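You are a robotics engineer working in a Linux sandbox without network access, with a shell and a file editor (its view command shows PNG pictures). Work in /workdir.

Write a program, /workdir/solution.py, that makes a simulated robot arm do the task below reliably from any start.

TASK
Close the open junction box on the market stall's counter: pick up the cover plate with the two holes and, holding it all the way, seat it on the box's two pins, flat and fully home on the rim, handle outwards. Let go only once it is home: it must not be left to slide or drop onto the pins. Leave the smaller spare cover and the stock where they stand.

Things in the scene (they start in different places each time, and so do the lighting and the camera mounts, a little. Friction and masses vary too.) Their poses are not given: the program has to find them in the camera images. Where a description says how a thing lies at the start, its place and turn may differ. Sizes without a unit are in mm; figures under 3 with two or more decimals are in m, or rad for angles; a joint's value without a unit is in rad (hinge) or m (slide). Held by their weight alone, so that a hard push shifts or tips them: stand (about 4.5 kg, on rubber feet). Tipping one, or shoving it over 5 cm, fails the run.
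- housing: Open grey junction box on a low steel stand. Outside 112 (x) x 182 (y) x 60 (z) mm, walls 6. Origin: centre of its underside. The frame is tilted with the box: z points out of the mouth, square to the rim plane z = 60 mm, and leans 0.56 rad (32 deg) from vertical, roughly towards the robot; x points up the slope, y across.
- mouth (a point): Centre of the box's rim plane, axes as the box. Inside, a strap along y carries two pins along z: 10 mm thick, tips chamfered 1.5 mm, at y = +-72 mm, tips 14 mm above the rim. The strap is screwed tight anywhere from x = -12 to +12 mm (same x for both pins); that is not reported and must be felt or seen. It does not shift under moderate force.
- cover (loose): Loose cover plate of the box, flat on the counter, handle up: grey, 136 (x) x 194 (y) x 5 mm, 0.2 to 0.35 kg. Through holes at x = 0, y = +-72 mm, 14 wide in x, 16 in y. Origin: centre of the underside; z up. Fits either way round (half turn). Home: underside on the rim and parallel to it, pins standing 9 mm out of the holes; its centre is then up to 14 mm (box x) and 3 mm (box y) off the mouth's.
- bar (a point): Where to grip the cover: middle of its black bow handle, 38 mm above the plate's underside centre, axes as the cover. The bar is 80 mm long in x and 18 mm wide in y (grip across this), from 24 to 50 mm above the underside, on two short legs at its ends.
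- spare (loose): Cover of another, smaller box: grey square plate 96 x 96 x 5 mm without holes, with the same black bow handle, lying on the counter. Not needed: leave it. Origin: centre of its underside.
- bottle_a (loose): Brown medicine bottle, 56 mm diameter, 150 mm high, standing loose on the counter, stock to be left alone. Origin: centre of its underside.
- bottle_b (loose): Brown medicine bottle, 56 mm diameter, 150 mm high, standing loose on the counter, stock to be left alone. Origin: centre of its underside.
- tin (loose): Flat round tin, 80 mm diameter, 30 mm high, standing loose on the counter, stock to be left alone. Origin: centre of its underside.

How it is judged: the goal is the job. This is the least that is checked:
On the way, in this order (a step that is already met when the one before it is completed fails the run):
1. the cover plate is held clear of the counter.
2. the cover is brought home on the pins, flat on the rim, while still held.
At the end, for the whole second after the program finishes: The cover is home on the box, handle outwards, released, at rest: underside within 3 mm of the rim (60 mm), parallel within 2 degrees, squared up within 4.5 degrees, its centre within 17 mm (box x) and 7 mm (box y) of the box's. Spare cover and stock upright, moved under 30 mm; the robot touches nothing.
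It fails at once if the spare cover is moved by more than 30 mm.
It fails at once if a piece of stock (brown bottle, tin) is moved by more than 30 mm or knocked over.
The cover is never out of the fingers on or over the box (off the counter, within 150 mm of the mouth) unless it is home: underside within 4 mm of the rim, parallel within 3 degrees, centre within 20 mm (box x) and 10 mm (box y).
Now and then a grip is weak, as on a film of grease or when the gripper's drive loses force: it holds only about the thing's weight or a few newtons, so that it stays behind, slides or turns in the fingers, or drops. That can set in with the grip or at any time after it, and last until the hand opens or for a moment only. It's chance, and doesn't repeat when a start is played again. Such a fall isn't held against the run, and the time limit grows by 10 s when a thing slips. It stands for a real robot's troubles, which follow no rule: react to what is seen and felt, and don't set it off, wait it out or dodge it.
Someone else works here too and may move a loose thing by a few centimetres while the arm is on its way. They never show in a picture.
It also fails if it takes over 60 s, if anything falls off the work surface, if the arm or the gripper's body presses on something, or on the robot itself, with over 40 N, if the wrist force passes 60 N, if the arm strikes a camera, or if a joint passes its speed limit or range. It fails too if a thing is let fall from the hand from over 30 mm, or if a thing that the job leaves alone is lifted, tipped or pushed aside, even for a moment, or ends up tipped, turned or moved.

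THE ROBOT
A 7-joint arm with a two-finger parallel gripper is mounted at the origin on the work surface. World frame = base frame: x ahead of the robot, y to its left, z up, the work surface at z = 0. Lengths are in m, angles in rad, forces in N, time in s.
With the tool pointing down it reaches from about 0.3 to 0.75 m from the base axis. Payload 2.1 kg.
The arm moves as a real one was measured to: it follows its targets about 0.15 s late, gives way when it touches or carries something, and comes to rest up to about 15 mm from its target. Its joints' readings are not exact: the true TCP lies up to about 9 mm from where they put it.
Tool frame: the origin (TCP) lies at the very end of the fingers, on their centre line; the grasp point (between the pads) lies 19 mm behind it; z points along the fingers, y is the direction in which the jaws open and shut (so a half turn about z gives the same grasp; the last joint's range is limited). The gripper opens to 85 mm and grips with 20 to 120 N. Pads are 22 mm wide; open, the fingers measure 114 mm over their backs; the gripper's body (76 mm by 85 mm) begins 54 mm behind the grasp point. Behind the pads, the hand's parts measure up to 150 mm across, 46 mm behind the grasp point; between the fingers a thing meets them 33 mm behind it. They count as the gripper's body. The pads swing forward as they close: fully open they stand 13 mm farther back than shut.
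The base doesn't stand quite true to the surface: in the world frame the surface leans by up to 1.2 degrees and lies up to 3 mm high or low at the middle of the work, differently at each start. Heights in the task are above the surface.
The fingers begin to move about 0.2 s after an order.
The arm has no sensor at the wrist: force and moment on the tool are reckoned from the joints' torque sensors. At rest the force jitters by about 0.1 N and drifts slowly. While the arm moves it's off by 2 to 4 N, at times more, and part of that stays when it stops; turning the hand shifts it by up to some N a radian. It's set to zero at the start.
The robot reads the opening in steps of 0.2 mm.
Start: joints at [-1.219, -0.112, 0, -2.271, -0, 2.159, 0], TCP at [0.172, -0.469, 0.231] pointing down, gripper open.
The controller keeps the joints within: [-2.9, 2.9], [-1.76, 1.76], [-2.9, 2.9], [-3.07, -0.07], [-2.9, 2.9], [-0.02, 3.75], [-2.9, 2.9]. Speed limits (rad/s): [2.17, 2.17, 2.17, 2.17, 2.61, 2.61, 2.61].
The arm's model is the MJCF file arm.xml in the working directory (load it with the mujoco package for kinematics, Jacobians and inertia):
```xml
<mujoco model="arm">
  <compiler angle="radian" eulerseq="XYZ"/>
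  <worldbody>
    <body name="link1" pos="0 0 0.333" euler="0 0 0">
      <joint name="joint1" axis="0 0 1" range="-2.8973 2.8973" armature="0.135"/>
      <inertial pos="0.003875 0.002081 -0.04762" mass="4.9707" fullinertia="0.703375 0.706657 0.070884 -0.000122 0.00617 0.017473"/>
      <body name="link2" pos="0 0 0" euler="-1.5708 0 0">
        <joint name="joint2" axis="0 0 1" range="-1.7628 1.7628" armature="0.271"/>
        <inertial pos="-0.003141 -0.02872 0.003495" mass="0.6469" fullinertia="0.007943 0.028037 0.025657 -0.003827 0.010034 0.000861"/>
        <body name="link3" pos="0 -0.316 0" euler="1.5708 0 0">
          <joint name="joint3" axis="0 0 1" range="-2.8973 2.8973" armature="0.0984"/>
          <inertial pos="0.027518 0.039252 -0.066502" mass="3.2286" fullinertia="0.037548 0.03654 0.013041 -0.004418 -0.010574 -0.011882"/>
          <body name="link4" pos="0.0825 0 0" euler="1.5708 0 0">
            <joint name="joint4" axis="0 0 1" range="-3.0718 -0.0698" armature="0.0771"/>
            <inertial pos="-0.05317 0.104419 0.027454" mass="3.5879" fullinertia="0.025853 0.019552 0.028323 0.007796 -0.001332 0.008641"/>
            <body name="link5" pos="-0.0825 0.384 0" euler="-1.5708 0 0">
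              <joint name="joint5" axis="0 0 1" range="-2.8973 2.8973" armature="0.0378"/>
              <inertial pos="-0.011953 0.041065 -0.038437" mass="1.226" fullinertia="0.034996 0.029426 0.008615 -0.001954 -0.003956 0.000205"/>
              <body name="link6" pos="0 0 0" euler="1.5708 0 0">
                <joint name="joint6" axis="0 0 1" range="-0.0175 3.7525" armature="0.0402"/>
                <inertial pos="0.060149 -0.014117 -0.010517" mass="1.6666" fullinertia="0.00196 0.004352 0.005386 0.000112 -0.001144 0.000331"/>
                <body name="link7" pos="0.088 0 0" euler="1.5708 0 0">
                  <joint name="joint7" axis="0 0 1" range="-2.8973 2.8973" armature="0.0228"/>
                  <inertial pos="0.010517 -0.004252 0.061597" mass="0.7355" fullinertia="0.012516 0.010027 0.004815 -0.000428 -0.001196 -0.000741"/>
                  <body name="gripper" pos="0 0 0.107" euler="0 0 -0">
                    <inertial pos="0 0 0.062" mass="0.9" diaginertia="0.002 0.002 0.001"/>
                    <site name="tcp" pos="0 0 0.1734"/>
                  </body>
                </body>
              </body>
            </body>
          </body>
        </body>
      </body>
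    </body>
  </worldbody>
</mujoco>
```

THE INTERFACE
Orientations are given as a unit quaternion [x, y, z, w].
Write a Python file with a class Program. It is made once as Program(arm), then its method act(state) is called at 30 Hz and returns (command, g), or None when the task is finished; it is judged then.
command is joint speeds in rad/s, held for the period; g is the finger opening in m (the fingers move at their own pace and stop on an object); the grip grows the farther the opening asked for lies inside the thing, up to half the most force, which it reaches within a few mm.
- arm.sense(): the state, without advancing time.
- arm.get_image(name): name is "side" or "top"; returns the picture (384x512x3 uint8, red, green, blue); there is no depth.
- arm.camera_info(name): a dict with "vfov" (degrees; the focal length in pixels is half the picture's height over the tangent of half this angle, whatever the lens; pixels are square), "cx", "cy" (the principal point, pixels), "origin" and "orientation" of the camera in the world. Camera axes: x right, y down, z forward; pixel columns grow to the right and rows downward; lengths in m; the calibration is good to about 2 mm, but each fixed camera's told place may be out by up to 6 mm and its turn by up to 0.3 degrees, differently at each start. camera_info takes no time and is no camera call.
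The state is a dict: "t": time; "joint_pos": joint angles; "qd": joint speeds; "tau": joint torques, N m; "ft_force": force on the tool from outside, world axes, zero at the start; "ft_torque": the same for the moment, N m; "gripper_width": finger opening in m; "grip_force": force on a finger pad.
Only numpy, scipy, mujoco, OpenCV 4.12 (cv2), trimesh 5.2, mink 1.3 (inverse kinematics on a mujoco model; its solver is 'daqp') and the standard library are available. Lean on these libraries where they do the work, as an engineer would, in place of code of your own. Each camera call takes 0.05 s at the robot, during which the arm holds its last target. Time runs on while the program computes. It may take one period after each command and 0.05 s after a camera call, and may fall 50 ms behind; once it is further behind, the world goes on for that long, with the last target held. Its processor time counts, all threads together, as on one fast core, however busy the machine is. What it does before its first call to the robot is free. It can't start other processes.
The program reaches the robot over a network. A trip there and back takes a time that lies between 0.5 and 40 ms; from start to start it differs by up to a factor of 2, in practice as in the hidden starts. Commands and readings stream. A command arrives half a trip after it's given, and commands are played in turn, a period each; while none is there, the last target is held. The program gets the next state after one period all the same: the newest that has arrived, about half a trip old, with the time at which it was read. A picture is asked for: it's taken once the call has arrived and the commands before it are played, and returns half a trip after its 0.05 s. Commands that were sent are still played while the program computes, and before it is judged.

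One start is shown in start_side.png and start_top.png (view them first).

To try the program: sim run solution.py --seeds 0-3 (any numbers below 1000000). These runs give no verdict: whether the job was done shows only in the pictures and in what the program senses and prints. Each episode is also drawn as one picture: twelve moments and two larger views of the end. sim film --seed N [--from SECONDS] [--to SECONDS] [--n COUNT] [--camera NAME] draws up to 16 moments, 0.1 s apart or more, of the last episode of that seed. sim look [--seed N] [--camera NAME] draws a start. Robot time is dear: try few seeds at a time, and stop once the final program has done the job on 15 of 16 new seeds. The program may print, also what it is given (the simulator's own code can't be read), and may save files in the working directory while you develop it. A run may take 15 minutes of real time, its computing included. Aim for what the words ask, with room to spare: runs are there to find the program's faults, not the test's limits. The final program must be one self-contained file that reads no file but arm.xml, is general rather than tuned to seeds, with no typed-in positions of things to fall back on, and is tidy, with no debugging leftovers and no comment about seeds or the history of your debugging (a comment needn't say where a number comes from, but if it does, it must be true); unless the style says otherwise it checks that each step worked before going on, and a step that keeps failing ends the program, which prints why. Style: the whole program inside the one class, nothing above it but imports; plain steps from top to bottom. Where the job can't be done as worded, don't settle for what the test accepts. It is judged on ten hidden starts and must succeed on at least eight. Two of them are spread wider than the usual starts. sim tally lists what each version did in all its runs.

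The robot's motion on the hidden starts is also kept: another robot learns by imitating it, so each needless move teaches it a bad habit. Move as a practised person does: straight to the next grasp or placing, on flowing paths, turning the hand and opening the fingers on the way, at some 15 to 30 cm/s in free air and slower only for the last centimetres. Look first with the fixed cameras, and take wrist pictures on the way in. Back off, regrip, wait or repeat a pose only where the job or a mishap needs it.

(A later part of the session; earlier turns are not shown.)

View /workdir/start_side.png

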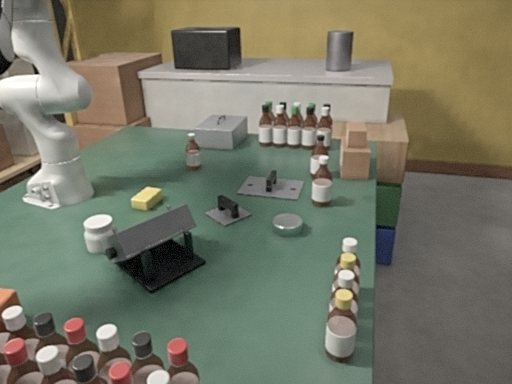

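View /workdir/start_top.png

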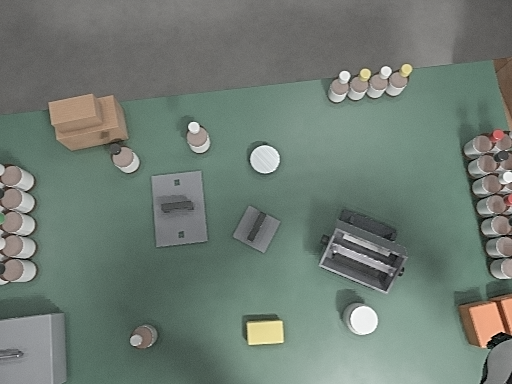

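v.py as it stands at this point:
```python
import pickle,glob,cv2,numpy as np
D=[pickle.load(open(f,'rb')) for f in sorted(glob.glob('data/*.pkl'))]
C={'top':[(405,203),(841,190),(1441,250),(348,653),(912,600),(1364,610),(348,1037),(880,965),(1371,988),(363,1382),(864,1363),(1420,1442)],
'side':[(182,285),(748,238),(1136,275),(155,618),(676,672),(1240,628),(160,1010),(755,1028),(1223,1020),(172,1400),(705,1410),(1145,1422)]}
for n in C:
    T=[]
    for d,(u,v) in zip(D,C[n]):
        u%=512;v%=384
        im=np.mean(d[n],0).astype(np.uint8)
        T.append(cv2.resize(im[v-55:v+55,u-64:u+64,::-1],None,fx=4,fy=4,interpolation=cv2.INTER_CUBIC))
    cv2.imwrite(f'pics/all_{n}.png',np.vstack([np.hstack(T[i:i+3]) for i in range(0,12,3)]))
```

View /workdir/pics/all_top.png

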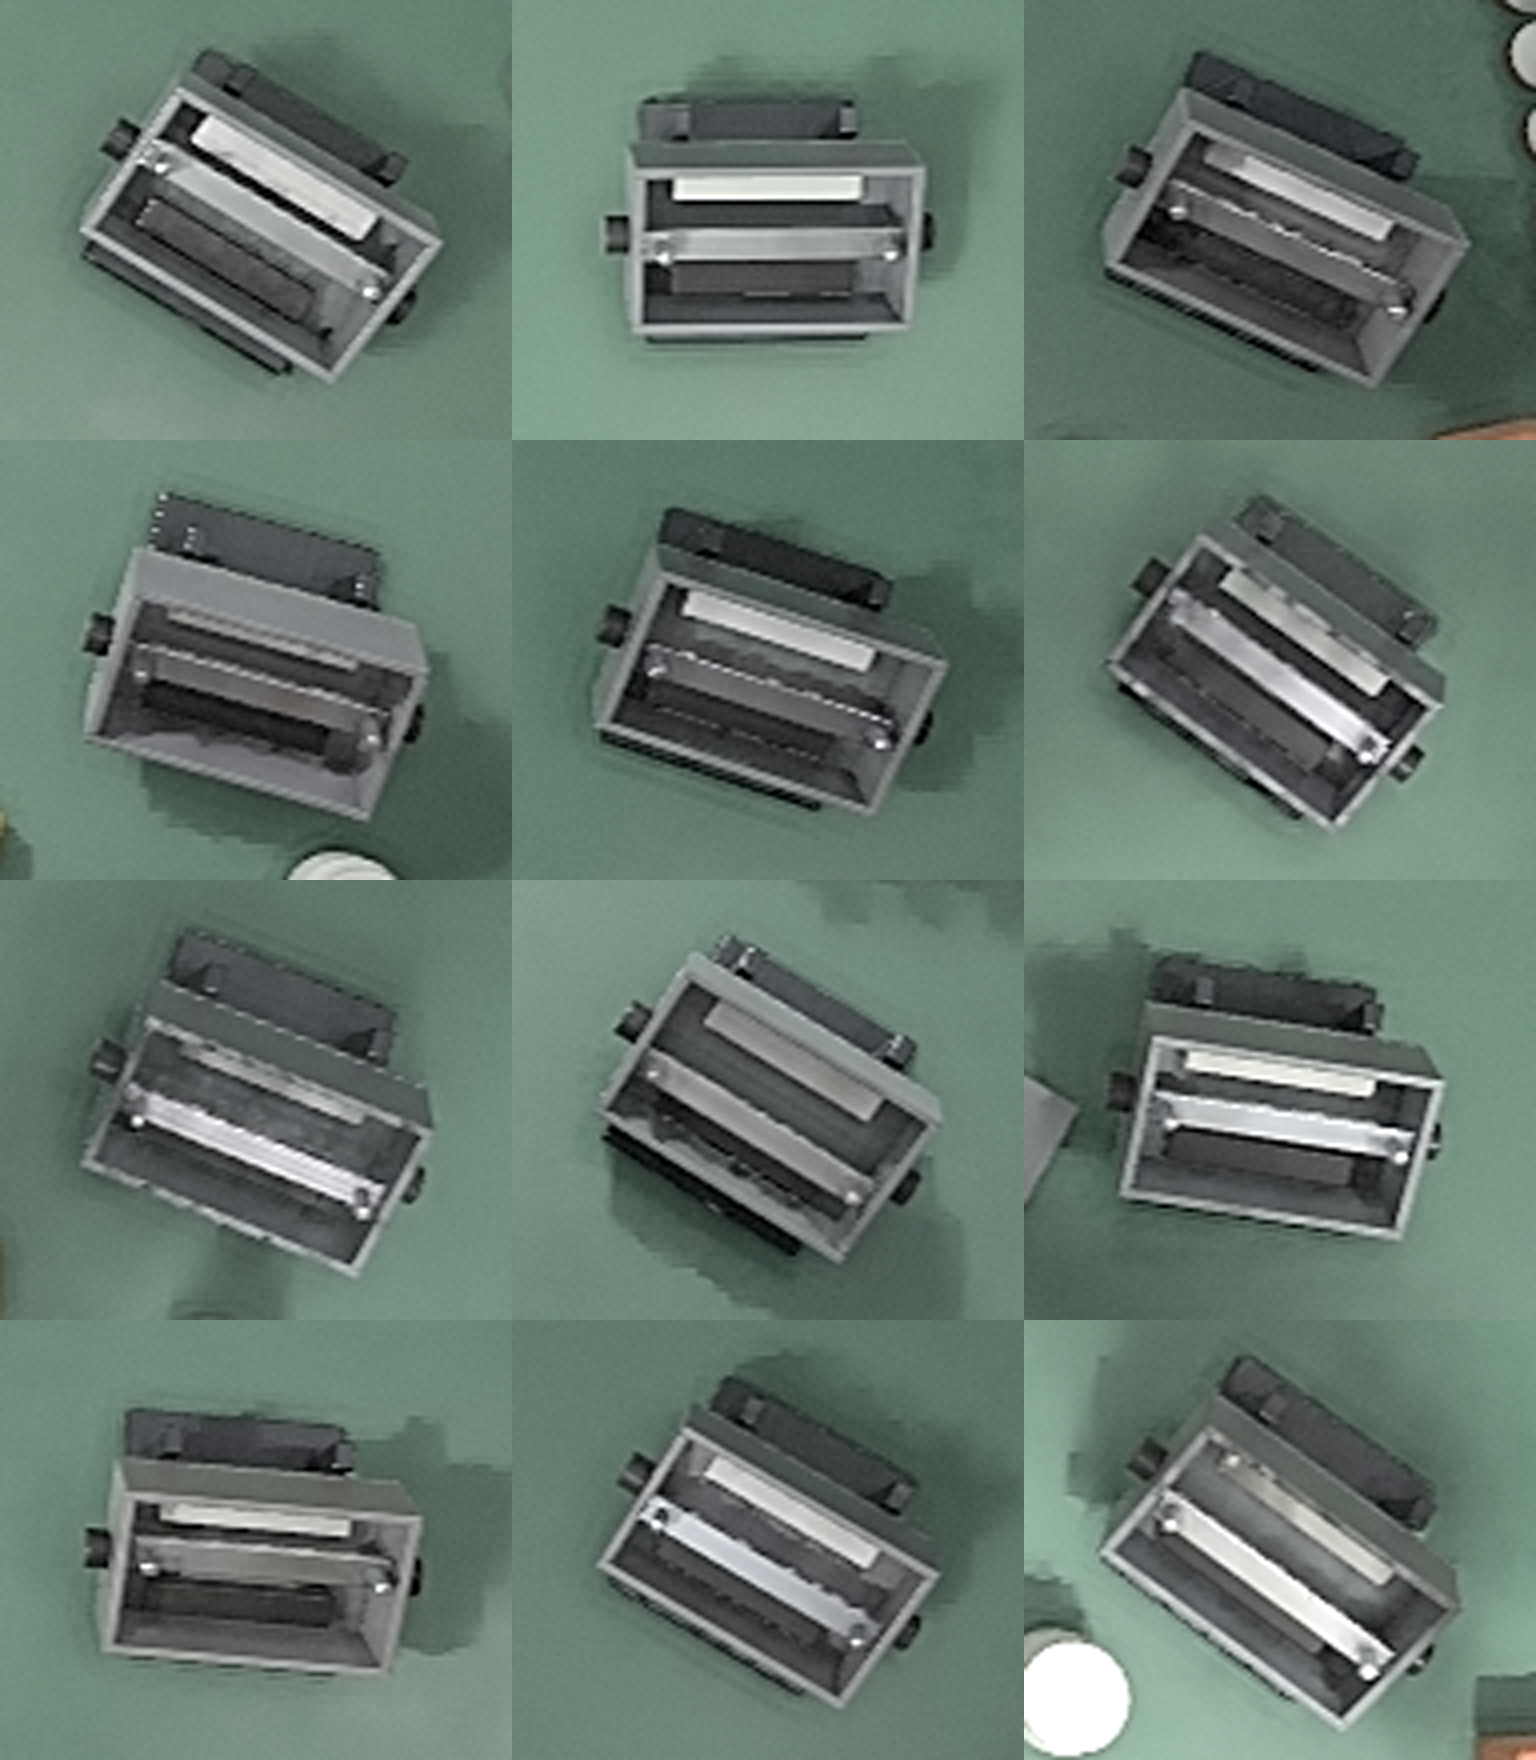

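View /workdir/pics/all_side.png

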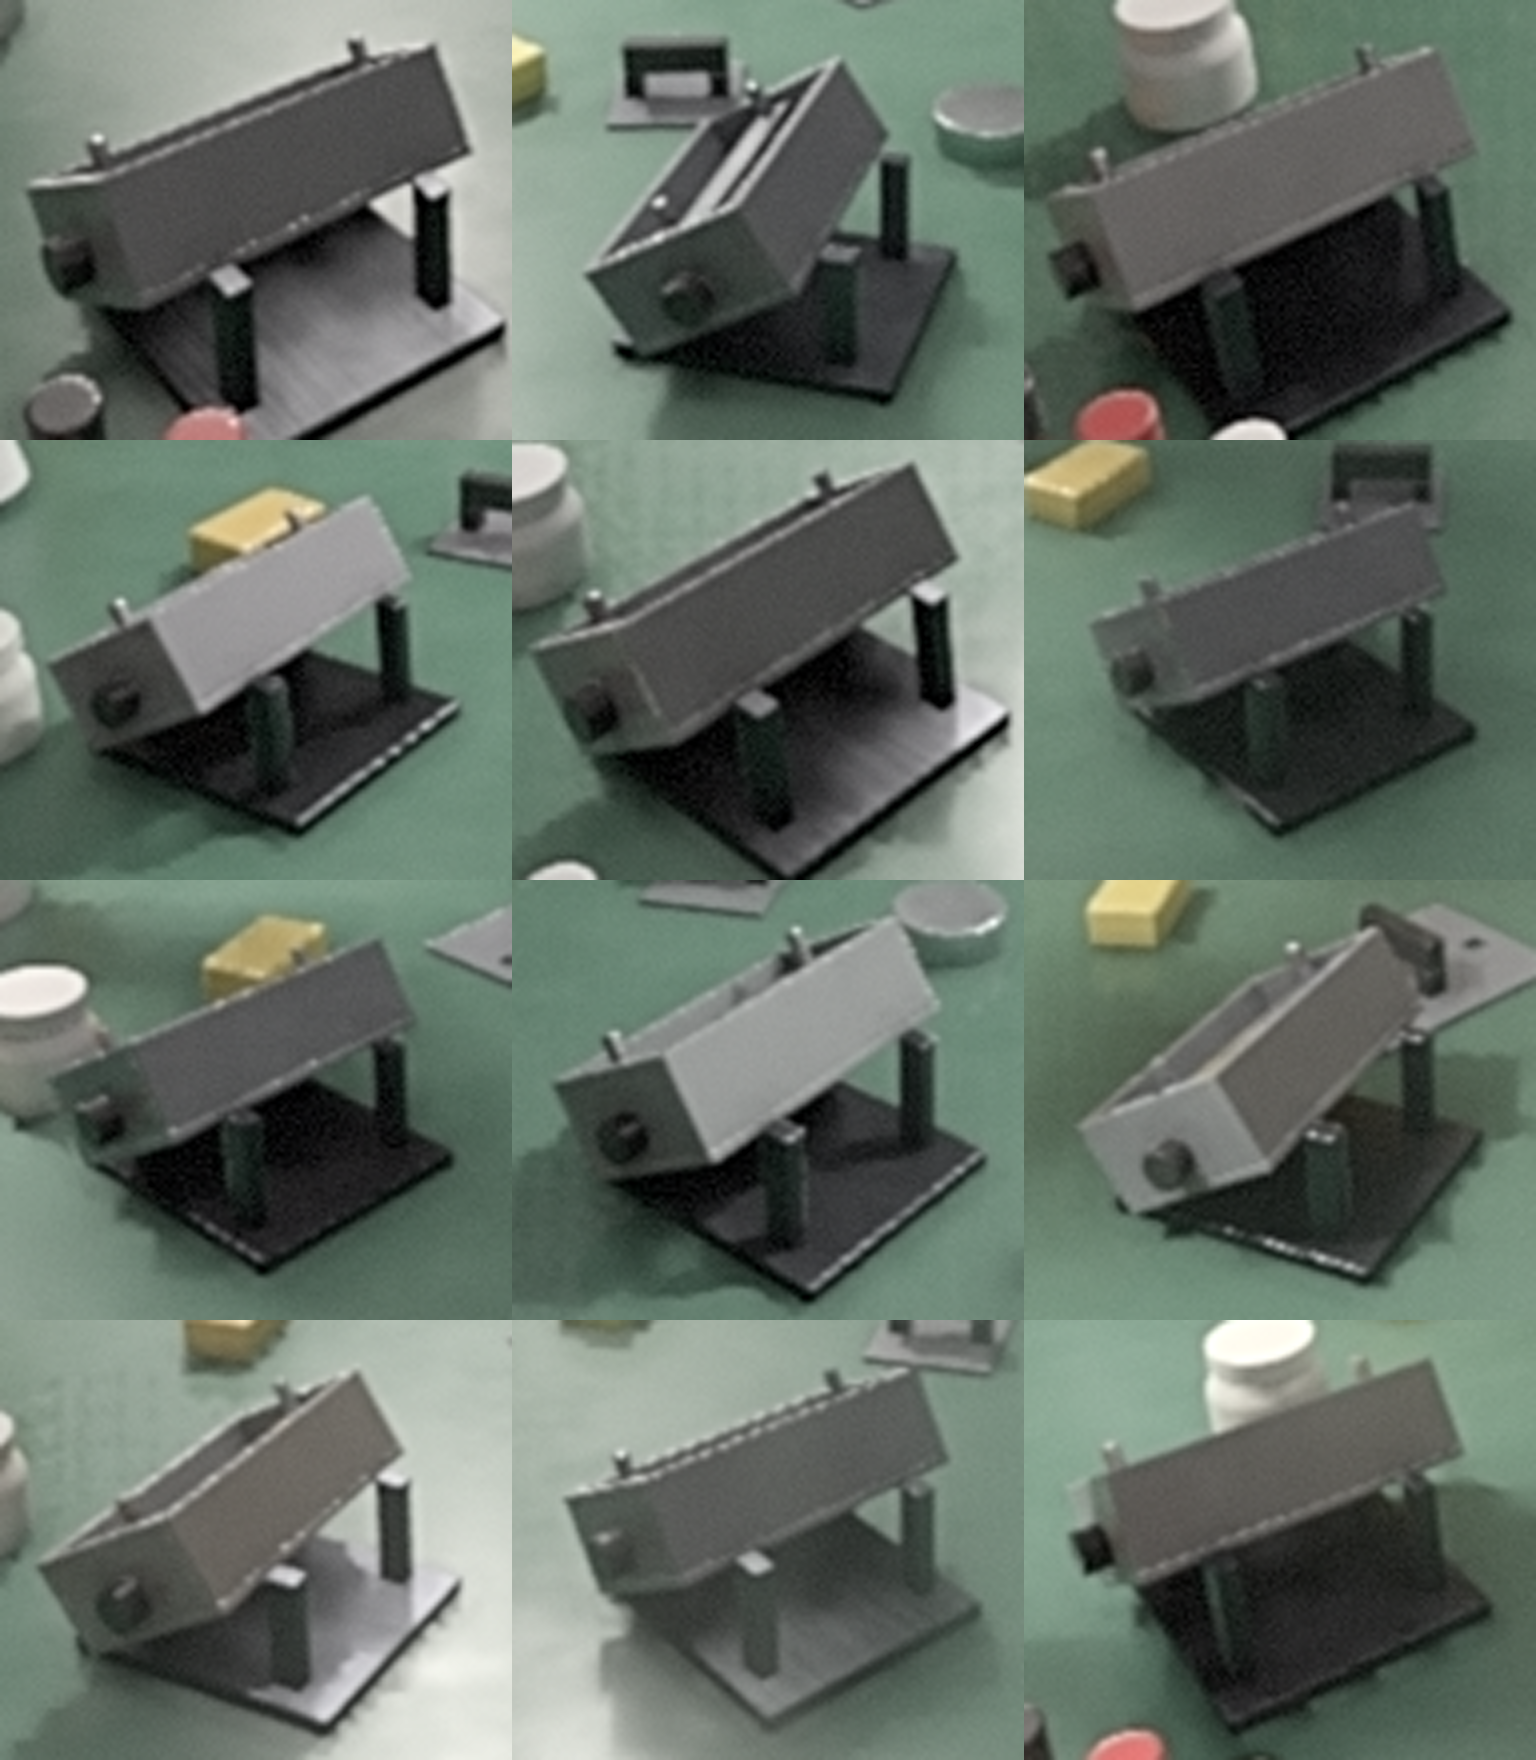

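```bash
cd /workdir; cat > vis.py <<'E'
import itertools
from types import SimpleNamespace
import cv2, numpy as np
from scipy.spatial.transform import Rotation
class V:
    BOX=np.array([.112,.182,.060]); WALL=.006; LEAN=.56; MOUTH_HEIGHT=.11
    PLATE=np.array([.136,.194,.005])
    def __init__(self):
        self.box_edges=self.edge_model(self.cuboid_edges([-.056,-.091,-.06],[.056,.091,0])+self.outline_edges(.05,.085,0))
        self.cover_edges=self.edge_model(self.outline_edges(.068,.097,.004,True)+self.cuboid_edges([-.04,-.009,.024],[.04,.009,.05]))
    @staticmethod
    def cuboid_edges(low,high):
        out=[]
        ends=np.array([low,high]); eye=np.eye(3)
        for axis in range(3):
            j,k=(axis+1)%3,(axis+2)%3
            for a,b in itertools.product((0,1),repeat=2):
                seg=ends.copy(); seg[:,j]=ends[a,j]; seg[:,k]=ends[b,k]
                out.append((*seg,eye[j]*(2*a-1),eye[k]*(2*b-1)))
        return out
    @staticmethod
    def outline_edges(hx,hy,z,both=False):
        c=np.array([[hx,hy,z],[-hx,hy,z],[-hx,-hy,z],[hx,-hy,z]]); up=np.array([0,0,1.])
        return [(c[i-1],c[i],up,-up if both else up) for i in range(4)]
    @staticmethod
    def edge_model(edges,piece=.018):
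        rows=[]
        for a,b,n1,n2 in edges:
            n=max(1,round(np.linalg.norm(b-a)/piece))
            rows+=[(a+(b-a)*(i+.5)/n,(b-a)/n/2,n1,n2) for i in range(n)]
        return np.array(rows)
    def view(self,image,info):
        rgb=image.astype(np.float32)
        tone=cv2.transform(np.sqrt(rgb+8)*20,np.array([[.3,.59,.11],[-1.2,2,-.8]],np.float32))
        gx=cv2.Sobel(tone,-1,1,0,scale=1/8); gy=cv2.Sobel(tone,-1,0,1,scale=1/8)
        add=lambda a:a[...,0]+a[...,1]
        xx,yy,xy=add(gx*gx),add(gy*gy),add(gx*gy)
        e=xx+yy+25
        o=cv2.GaussianBlur(cv2.merge([(xx-yy)/e,2*xy/e]),(0,0),.8)
        return SimpleNamespace(tone=tone,orient=o,R=Rotation.from_quat(info['orientation']).as_matrix(),origin=np.array(info['origin']),
            f=image.shape[0]/2/np.tan(np.radians(info['vfov'])/2),centre=np.array([info['cx'],info['cy']]),image=image)
    def project(self,v,p):
        c=(p-v.origin)@v.R
        return c[...,:2]/c[...,2:]*v.f+v.centre
    def onplane(self,v,px,z):
        d=v.R@np.append((px-v.centre)/v.f,1)
        return v.origin+d*(z-v.origin[2])/d[2]
    def visible(self,v,model,R,p):
        m=model@R.T; pts=m[:,0]+p
        ray=v.origin-pts; ray/=np.linalg.norm(ray,axis=1,keepdims=True)
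        ok=np.maximum((m[:,2]*ray).sum(1),(m[:,3]*ray).sum(1))>.0
        pts,half=pts[ok],m[ok,1]
        px=self.project(v,pts); t=self.project(v,pts+half)-px
        return pts,px,t
    def score(self,views,model,R,p,moves):
        tot=np.zeros(len(moves)); n=0
        for v in views:
            pts,px,t=self.visible(v,model,R,p)
            ang=2*np.arctan2(t[:,1],t[:,0])
            sh=self.project(v,p+moves)-self.project(v,p)
            g=(px[None]+sh[:,None]).astype(np.float32)
            s=cv2.remap(v.orient,g,None,cv2.INTER_LINEAR)
            tot-=s.reshape(len(moves),-1)@np.c_[np.cos(ang),np.sin(ang)].ravel().astype(np.float32); n+=len(px)
        return tot/n
    def search(self,views,model,turns,p,moves):
        s=np.array([self.score(views,model,R,p,moves) for R in turns])
        i,j=np.unravel_index(s.argmax(),s.shape)
        return s[i,j],turns[i],p+moves[j]
    def fit(self,views,model,R,p,prior,sig,shift_sig):
        R0,p0=prior; shift=np.zeros(2); offs=np.arange(-4,4.01,.25)
        for reach in (2.5,1.5,1.2,1,.8,.8):
            A=[];b=[];W=[]
            for k,v in enumerate(views):
                pts,px,t=self.visible(v,model,R,p)
                px=px+shift*k
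                n=t[:,::-1]*[1,-1]/np.linalg.norm(t,axis=1,keepdims=True)
                g=px[:,None,None]+t[:,None,None]*np.linspace(-.8,.8,5)[:,None,None]+n[:,None,None]*offs[:,None]
                pr=cv2.remap(v.tone,g.reshape(-1,len(offs),2).astype(np.float32),None,cv2.INTER_CUBIC).reshape(len(px),5,len(offs),2).mean(1)
                st=np.linalg.norm(pr[:,4:]-pr[:,:-4],axis=2); o=offs[2:-2]
                a,m,c=st[:,:-2],st[:,1:-1],st[:,2:]
                q=np.where((m>a)&(m>=c),m,0)*np.exp(-.5*(o[1:-1]/reach)**2)
                j=q.argmax(1); i=np.arange(len(j))
                d=o[1:-1][j]+.125*(a-c)[i,j]/np.minimum((a-2*m+c)[i,j],-1e-6)
                w=np.clip(q[i,j]/12,0,1)**2/(1+(d/(.5*reach))**2)
                d=np.where(w>0,d,0)
                cam=(pts-v.origin)@v.R
                row=np.c_[n,-(n*cam[:,:2]).sum(1)/cam[:,2]]*(v.f/cam[:,2:])@v.R.T
                A.append(np.c_[row,np.cross(pts-p,row),n*k]);b.append(d);W.append(w)
            A=np.vstack(A);b=np.concatenate(b);W=np.concatenate(W)/.5**2
            L=np.diag(1/np.r_[sig,shift_sig,shift_sig]**2)
            e=np.r_[p0-p,Rotation.from_matrix(R0@R.T).as_rotvec(),-shift]
            H=A.T@(A*W[:,None])+L
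            x=np.linalg.solve(H,A.T@(W*b)+L@e)
            p=p+x[:3];R=Rotation.from_rotvec(x[3:6]).as_matrix()@R;shift+=x[6:]
        return R,p,shift,np.sqrt(np.diag(np.linalg.inv(H))),W.mean()*.25
    def grid(self,*axes):
        return np.array(list(itertools.product(*axes)),float)
    def blobs(self,top):
        green=cv2.GaussianBlur(top.tone[...,1],(0,0),1)
        h,w=green.shape
        counter=np.median(green[h//4:,w//6:-w//6])
        mask=(green<.4*counter).astype(np.uint8)
        mask=cv2.morphologyEx(mask,cv2.MORPH_CLOSE,np.ones((7,7),np.uint8))
        d=cv2.GaussianBlur(cv2.distanceTransform(mask,cv2.DIST_L2,5),(0,0),3)
        pk=(d==cv2.dilate(d,np.ones((31,31),np.uint8)))&(d*top.origin[2]/top.f>.04)
        self.mask=mask
        return [px for px in np.argwhere(pk)[:,::-1] if .25<np.hypot(*self.onplane(top,px,.05)[:2])<.8]
    def find_box(self,top,side):
        c=[];sp=np.arange(-.04,.041,.004)
        for px in self.blobs(top):
            p=self.onplane(top,px,self.MOUTH_HEIGHT)
            turns=Rotation.from_euler('ZY',[(np.arctan2(p[1],p[0])+a,-self.LEAN) for a in np.arange(-.8,.81,.05)]).as_matrix()
            c.append(self.search([top],self.box_edges,turns,p,self.grid(sp,sp,[0])))
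        print('  box cands',np.round(sorted([x[0] for x in c]),2))
        s,R,p=max(c,key=lambda x:x[0])
        ray=(top.origin-p)/(top.origin-p)[2]
        moves=self.grid(np.arange(-.04,.041,.002),np.arange(-.016,.017,.002))@np.array([ray,side.R[:,0]])
        s2,_,ps=self.search([side],self.box_edges,[R],p,moves)
        h=np.linalg.lstsq(np.array([ray,side.R[:,0]]).T,ps-p,rcond=None)[0][0]
        p=p+h*ray
        side.centre=side.centre+self.project(side,ps)-self.project(side,p); s0=self.project(side,ps)-self.project(side,p)
        R,p,sh,sd,ql=self.fit([top,side],self.box_edges,R,p,(R,p),[.01,.01,.01,.015,.015,.1],2)
        side.centre=side.centre+sh
        print('  box',np.round([s,s2,ql],2),p.round(4),Rotation.from_matrix(R).as_euler('ZYX').round(3),'rel yaw %.2f r %.2f'%(np.arctan2(R[1,0],R[0,0])-np.arctan2(p[1],p[0]),np.hypot(*p[:2])),(s0+sh).round(1),(sd[:6]*1000).round(1))
        return R,p
    def find_cover(self,top,side):
        c=[];sp=np.arange(-.04,.041,.004)
        turns=Rotation.from_euler('z',np.arange(0,np.pi,.06)[:,None]).as_matrix()
        for px in self.blobs(top):
            c.append(self.search([top],self.cover_edges,turns,self.onplane(top,px,0),self.grid(sp,sp,[0])))
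        print('  cover cands',np.round(sorted([x[0] for x in c]),2))
        s,R,p=max(c,key=lambda x:x[0])
        R,p,sh,sd,ql=self.fit([top,side],self.cover_edges,R,p,(R,p),[.01,.01,.005,.01,.01,.1],2)
        print('  cover',np.round([s,ql],2),p.round(4),Rotation.from_matrix(R).as_euler('ZYX').round(3),sh.round(1),(sd[:6]*1000).round(1))
        return R,p
def draw(S,v,model,R,p,k=4,img=None,extra=None):
    c=S.project(v,p).round().astype(int); 
    im=cv2.copyMakeBorder(v.image[...,::-1],100,100,100,100,0)[c[1]+45:c[1]+155,c[0]+36:c[0]+164]
    im=cv2.resize(im,None,fx=k,fy=k,interpolation=cv2.INTER_CUBIC)
    pts,px,t=S.visible(v,model,R,p)[:3]
    f=lambda a:tuple((((a-c+[64,55]+.5)*k-.5)*16).round().astype(int))
    for a,b in zip(px,t): cv2.line(im,f(a-b*.4),f(a+b*.4),(0,0,255),1,cv2.LINE_AA,4)
    if extra is not None:
        for a in S.project(v,extra): cv2.circle(im,f(a),32,(255,0,0),1,cv2.LINE_AA,4)
    return im
if __name__=='__main__':
    import pickle,glob,time
    D=[pickle.load(open(f,'rb')) for f in sorted(glob.glob('data/*.pkl'))]
    S=V();T=[];U=[];B=[]
    for d in D:
        t=time.time()
        top,side=[S.view(d[n][0],d[n+'_info']) for n in ('top','side')]
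        b=S.find_box(top,side);c=S.find_cover(top,side);print(time.time()-t)
        T+=[draw(S,v,S.box_edges,*b,k=3) for v in (top,side)];U+=[draw(S,v,S.cover_edges,*c,k=3) for v in (top,side)]
        R,p=b; g=S.grid(np.arange(.06,-.06,-.0005),np.arange(.1,-.1,-.0005),[.014])
        B.append(cv2.remap(top.image[...,::-1],S.project(top,g@R.T+p).reshape(240,400,2).astype(np.float32),None,cv2.INTER_CUBIC))
    for n,T in (('box',T),('cov',U),('rect',B)):
        cv2.imwrite(f'pics/{n}.png',np.vstack([np.hstack(T[i:i+4]) for i in range(0,len(T),4)]))
E
python vis.py
```

View /workdir/pics/box.png

View /workdir/pics/cov.png

View /workdir/pics/rect.png

```text
  box cands [0.1  0.12 0.13 0.17 0.23 0.31 0.69]
  box [0.69 0.61 0.67] [ 0.571  -0.3792  0.0962] [-0.597 -0.554  0.004] rel yaw -0.01 r 0.69 [-2.8  0.7] [0.4 0.6 1.9 3.4 3.1 2.8]
  cover cands [0.08 0.09 0.14 0.22 0.32 0.37 0.66]
  cover [0.66 0.64] [0.505  0.4334 0.0056] [ 1.726e+00 -0.000e+00  1.000e-03] [ 0.1 -0.3] [0.4 1.  2.7 6.4 5.8 4.4]
0.42104125022888184
  box cands [0.11 0.17 0.18 0.51 0.74]
  box [0.74 0.7  0.61] [ 0.5951 -0.186   0.0898] [-0.033 -0.551  0.001] rel yaw 0.27 r 0.62 [0.6 0.8] [0.5 0.4 2.3 3.8 4.2 2.7]
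  cover cands [0.09 0.23 0.26 0.37 0.66]
  cover [0.66 0.67] [ 0.5238  0.3523 -0.0012] [0.952 0.002 0.02 ] [0.3 0.3] [0.4 0.8 2.7 5.4 4.9 4.6]
0.2873713970184326
  box cands [0.12 0.12 0.18 0.43 0.66]
  box [0.66 0.48 0.61] [ 0.4098 -0.3898  0.0917] [-0.548 -0.55  -0.002] rel yaw 0.21 r 0.57 [0.2 0.7] [0.2 0.7 2.1 3.8 3.2 2.8]
  cover cands [0.11 0.16 0.21 0.32 0.7 ]
  cover [0.7  0.67] [0.4659 0.3269 0.005 ] [ 1.094 -0.006  0.007] [0.3 0.4] [0.3 0.7 2.6 6.3 5.8 4.4]
0.294689416885376
  box cands [0.17 0.17 0.19 0.28 0.63]
  box [0.63 0.58 0.61] [ 0.3817 -0.2128  0.0877] [-0.259 -0.578  0.024] rel yaw 0.25 r 0.44 [ 2.4 -0.4] [0.2 0.4 2.3 3.5 3.6 3.1]
  cover cands [0.1  0.21 0.21 0.4  0.67]
  cover [0.67 0.69] [ 0.5276  0.3461 -0.0025] [ 2.241  0.    -0.012] [-1.5  1.4] [0.5 0.8 2.8 4.8 4.8 4.7]
0.29028749465942383
  box cands [0.12 0.16 0.18 0.46 0.66]
  box [0.66 0.64 0.68] [ 0.4866 -0.3553  0.0879] [-0.443 -0.556  0.02 ] rel yaw 0.19 r 0.60 [-0.6 -0.5] [0.3 0.7 2.  3.5 3.3 2.7]
  cover cands [0.11 0.16 0.23 0.32 0.59]
  cover [0.59 0.54] [ 0.5466  0.0452 -0.0017] [ 2.851e+00 -2.000e-03 -8.000e-03] [-0.4 -0.7] [0.5 0.3 2.6 5.5 6.3 4.5]
0.28876614570617676
  box cands [0.15 0.15 0.16 0.16 0.16 0.16 0.16 0.16 0.16 0.17 0.18 0.18 0.27 0.29
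 0.56]
  box [0.56 0.57 0.66] [ 0.5358 -0.2022  0.0968] [-0.547 -0.57  -0.023] rel yaw -0.19 r 0.57 [ 0.8 -0.4] [0.4 0.5 2.3 3.8 3.4 3.4]
  cover cands [0.14 0.14 0.15 0.15 0.17 0.19 0.21 0.21 0.21 0.21 0.21 0.21 0.3  0.31
 0.7 ]
  cover [0.7  0.67] [ 0.4885  0.4236 -0.0006] [2.381e+00 2.000e-03 5.000e-03] [-1.4 -1. ] [0.4 1.  2.7 5.4 5.8 4.4]
0.9087860584259033
  box cands [0.18 0.21 0.3  0.46 0.53]
  box [0.53 0.51 0.69] [ 0.4063 -0.2356  0.1014] [-0.367 -0.55  -0.011] rel yaw 0.16 r 0.47 [ 2.7 -0.2] [0.2 0.5 2.1 5.3 4.9 3.2]
  cover cands [0.24 0.29 0.29 0.29 0.68]
  cover [0.68 0.65] [0.5038 0.1221 0.0039] [ 2.767e+00  9.000e-03 -1.000e-03] [-0.2 -0.1] [0.3 0.4 2.6 4.6 6.  4.2]
0.27637505531311035
  box cands [0.15 0.15 0.15 0.15 0.15 0.15 0.15 0.16 0.16 0.16 0.17 0.18 0.18 0.18
 0.19 0.19 0.19 0.2  0.2  0.2  0.2  0.27 0.37 0.61]
  box [0.61 0.56 0.58] [ 0.6222 -0.2654  0.0933] [-0.467 -0.568  0.022] rel yaw -0.06 r 0.68 [-2.  -1.3] [0.6 0.5 2.1 3.9 3.6 3.1]
  cover cands [0.16 0.16 0.16 0.17 0.17 0.17 0.17 0.17 0.17 0.17 0.2  0.2  0.24 0.26
 0.26 0.26 0.26 0.26 0.26 0.26 0.26 0.3  0.33 0.67]
  cover [0.67 0.71] [0.4501 0.3166 0.0035] [ 0.381 -0.001  0.01 ] [1.5 0.1] [0.3 0.8 2.6 5.2 6.6 4. ]
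1.4139642715454102
  box cands [0.15 0.25 0.47 0.68]
  box [0.68 0.63 0.64] [ 0.5291 -0.2447  0.0988] [-0.13  -0.548  0.002] rel yaw 0.30 r 0.58 [-0.6 -0.1] [0.3 0.5 2.2 4.  3.9 2.7]
  cover cands [0.15 0.24 0.44 0.67]
  cover [0.67 0.6 ] [ 0.546  -0.0126  0.001 ] [ 2.635e+00 -6.000e-03 -1.000e-03] [0.3 0.9] [0.4 0.3 2.6 5.6 5.4 4.1]
0.22718143463134766
  box cands [0.1  0.12 0.16 0.27 0.69]
  box [0.69 0.65 0.65] [ 0.4888 -0.2648  0.1014] [-0.128 -0.579 -0.01 ] rel yaw 0.37 r 0.56 [-4.7  0.9] [0.3 0.5 2.2 3.7 3.4 2.9]
  cover cands [0.11 0.14 0.23 0.37 0.71]
  cover [0.71 0.61] [6.518e-01 1.404e-01 3.000e-04] [ 2.381 -0.006 -0.005] [-0.5 -1. ] [0.6 0.4 2.6 5.4 6.2 4.3]
0.2895627021789551
  box cands [0.15 0.18 0.23 0.31 0.44 0.65]
  box [0.65 0.49 0.6 ] [ 0.538  -0.2553  0.0986] [-0.513 -0.56  -0.007] rel yaw -0.07 r 0.60 [ 0.5 -2.4] [0.4 0.5 2.2 3.8 3.7 3.1]
  cover cands [0.15 0.2  0.29 0.33 0.34 0.63]
  cover [0.63 0.66] [0.5038 0.3226 0.0043] [0.688 0.005 0.007] [-0.7 -0.5] [0.4 0.8 2.8 5.1 5.5 4.4]
0.326540470123291
  box cands [0.15 0.22 0.23 0.26 0.26 0.58]
  box [0.58 0.5  0.72] [ 0.3644 -0.342   0.0967] [-0.58  -0.564  0.002] rel yaw 0.17 r 0.50 [ 1.7 -0.1] [0.2 0.7 2.1 5.2 4.7 3.2]
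  cover cands [0.22 0.27 0.3  0.3  0.31 0.71]
  cover [0.71 0.74] [ 0.5751  0.1227 -0.0014] [ 1.93  -0.006 -0.002] [ 0.3 -0.7] [0.5 0.4 2.6 5.2 5.  4.2]
0.33214449882507324
```

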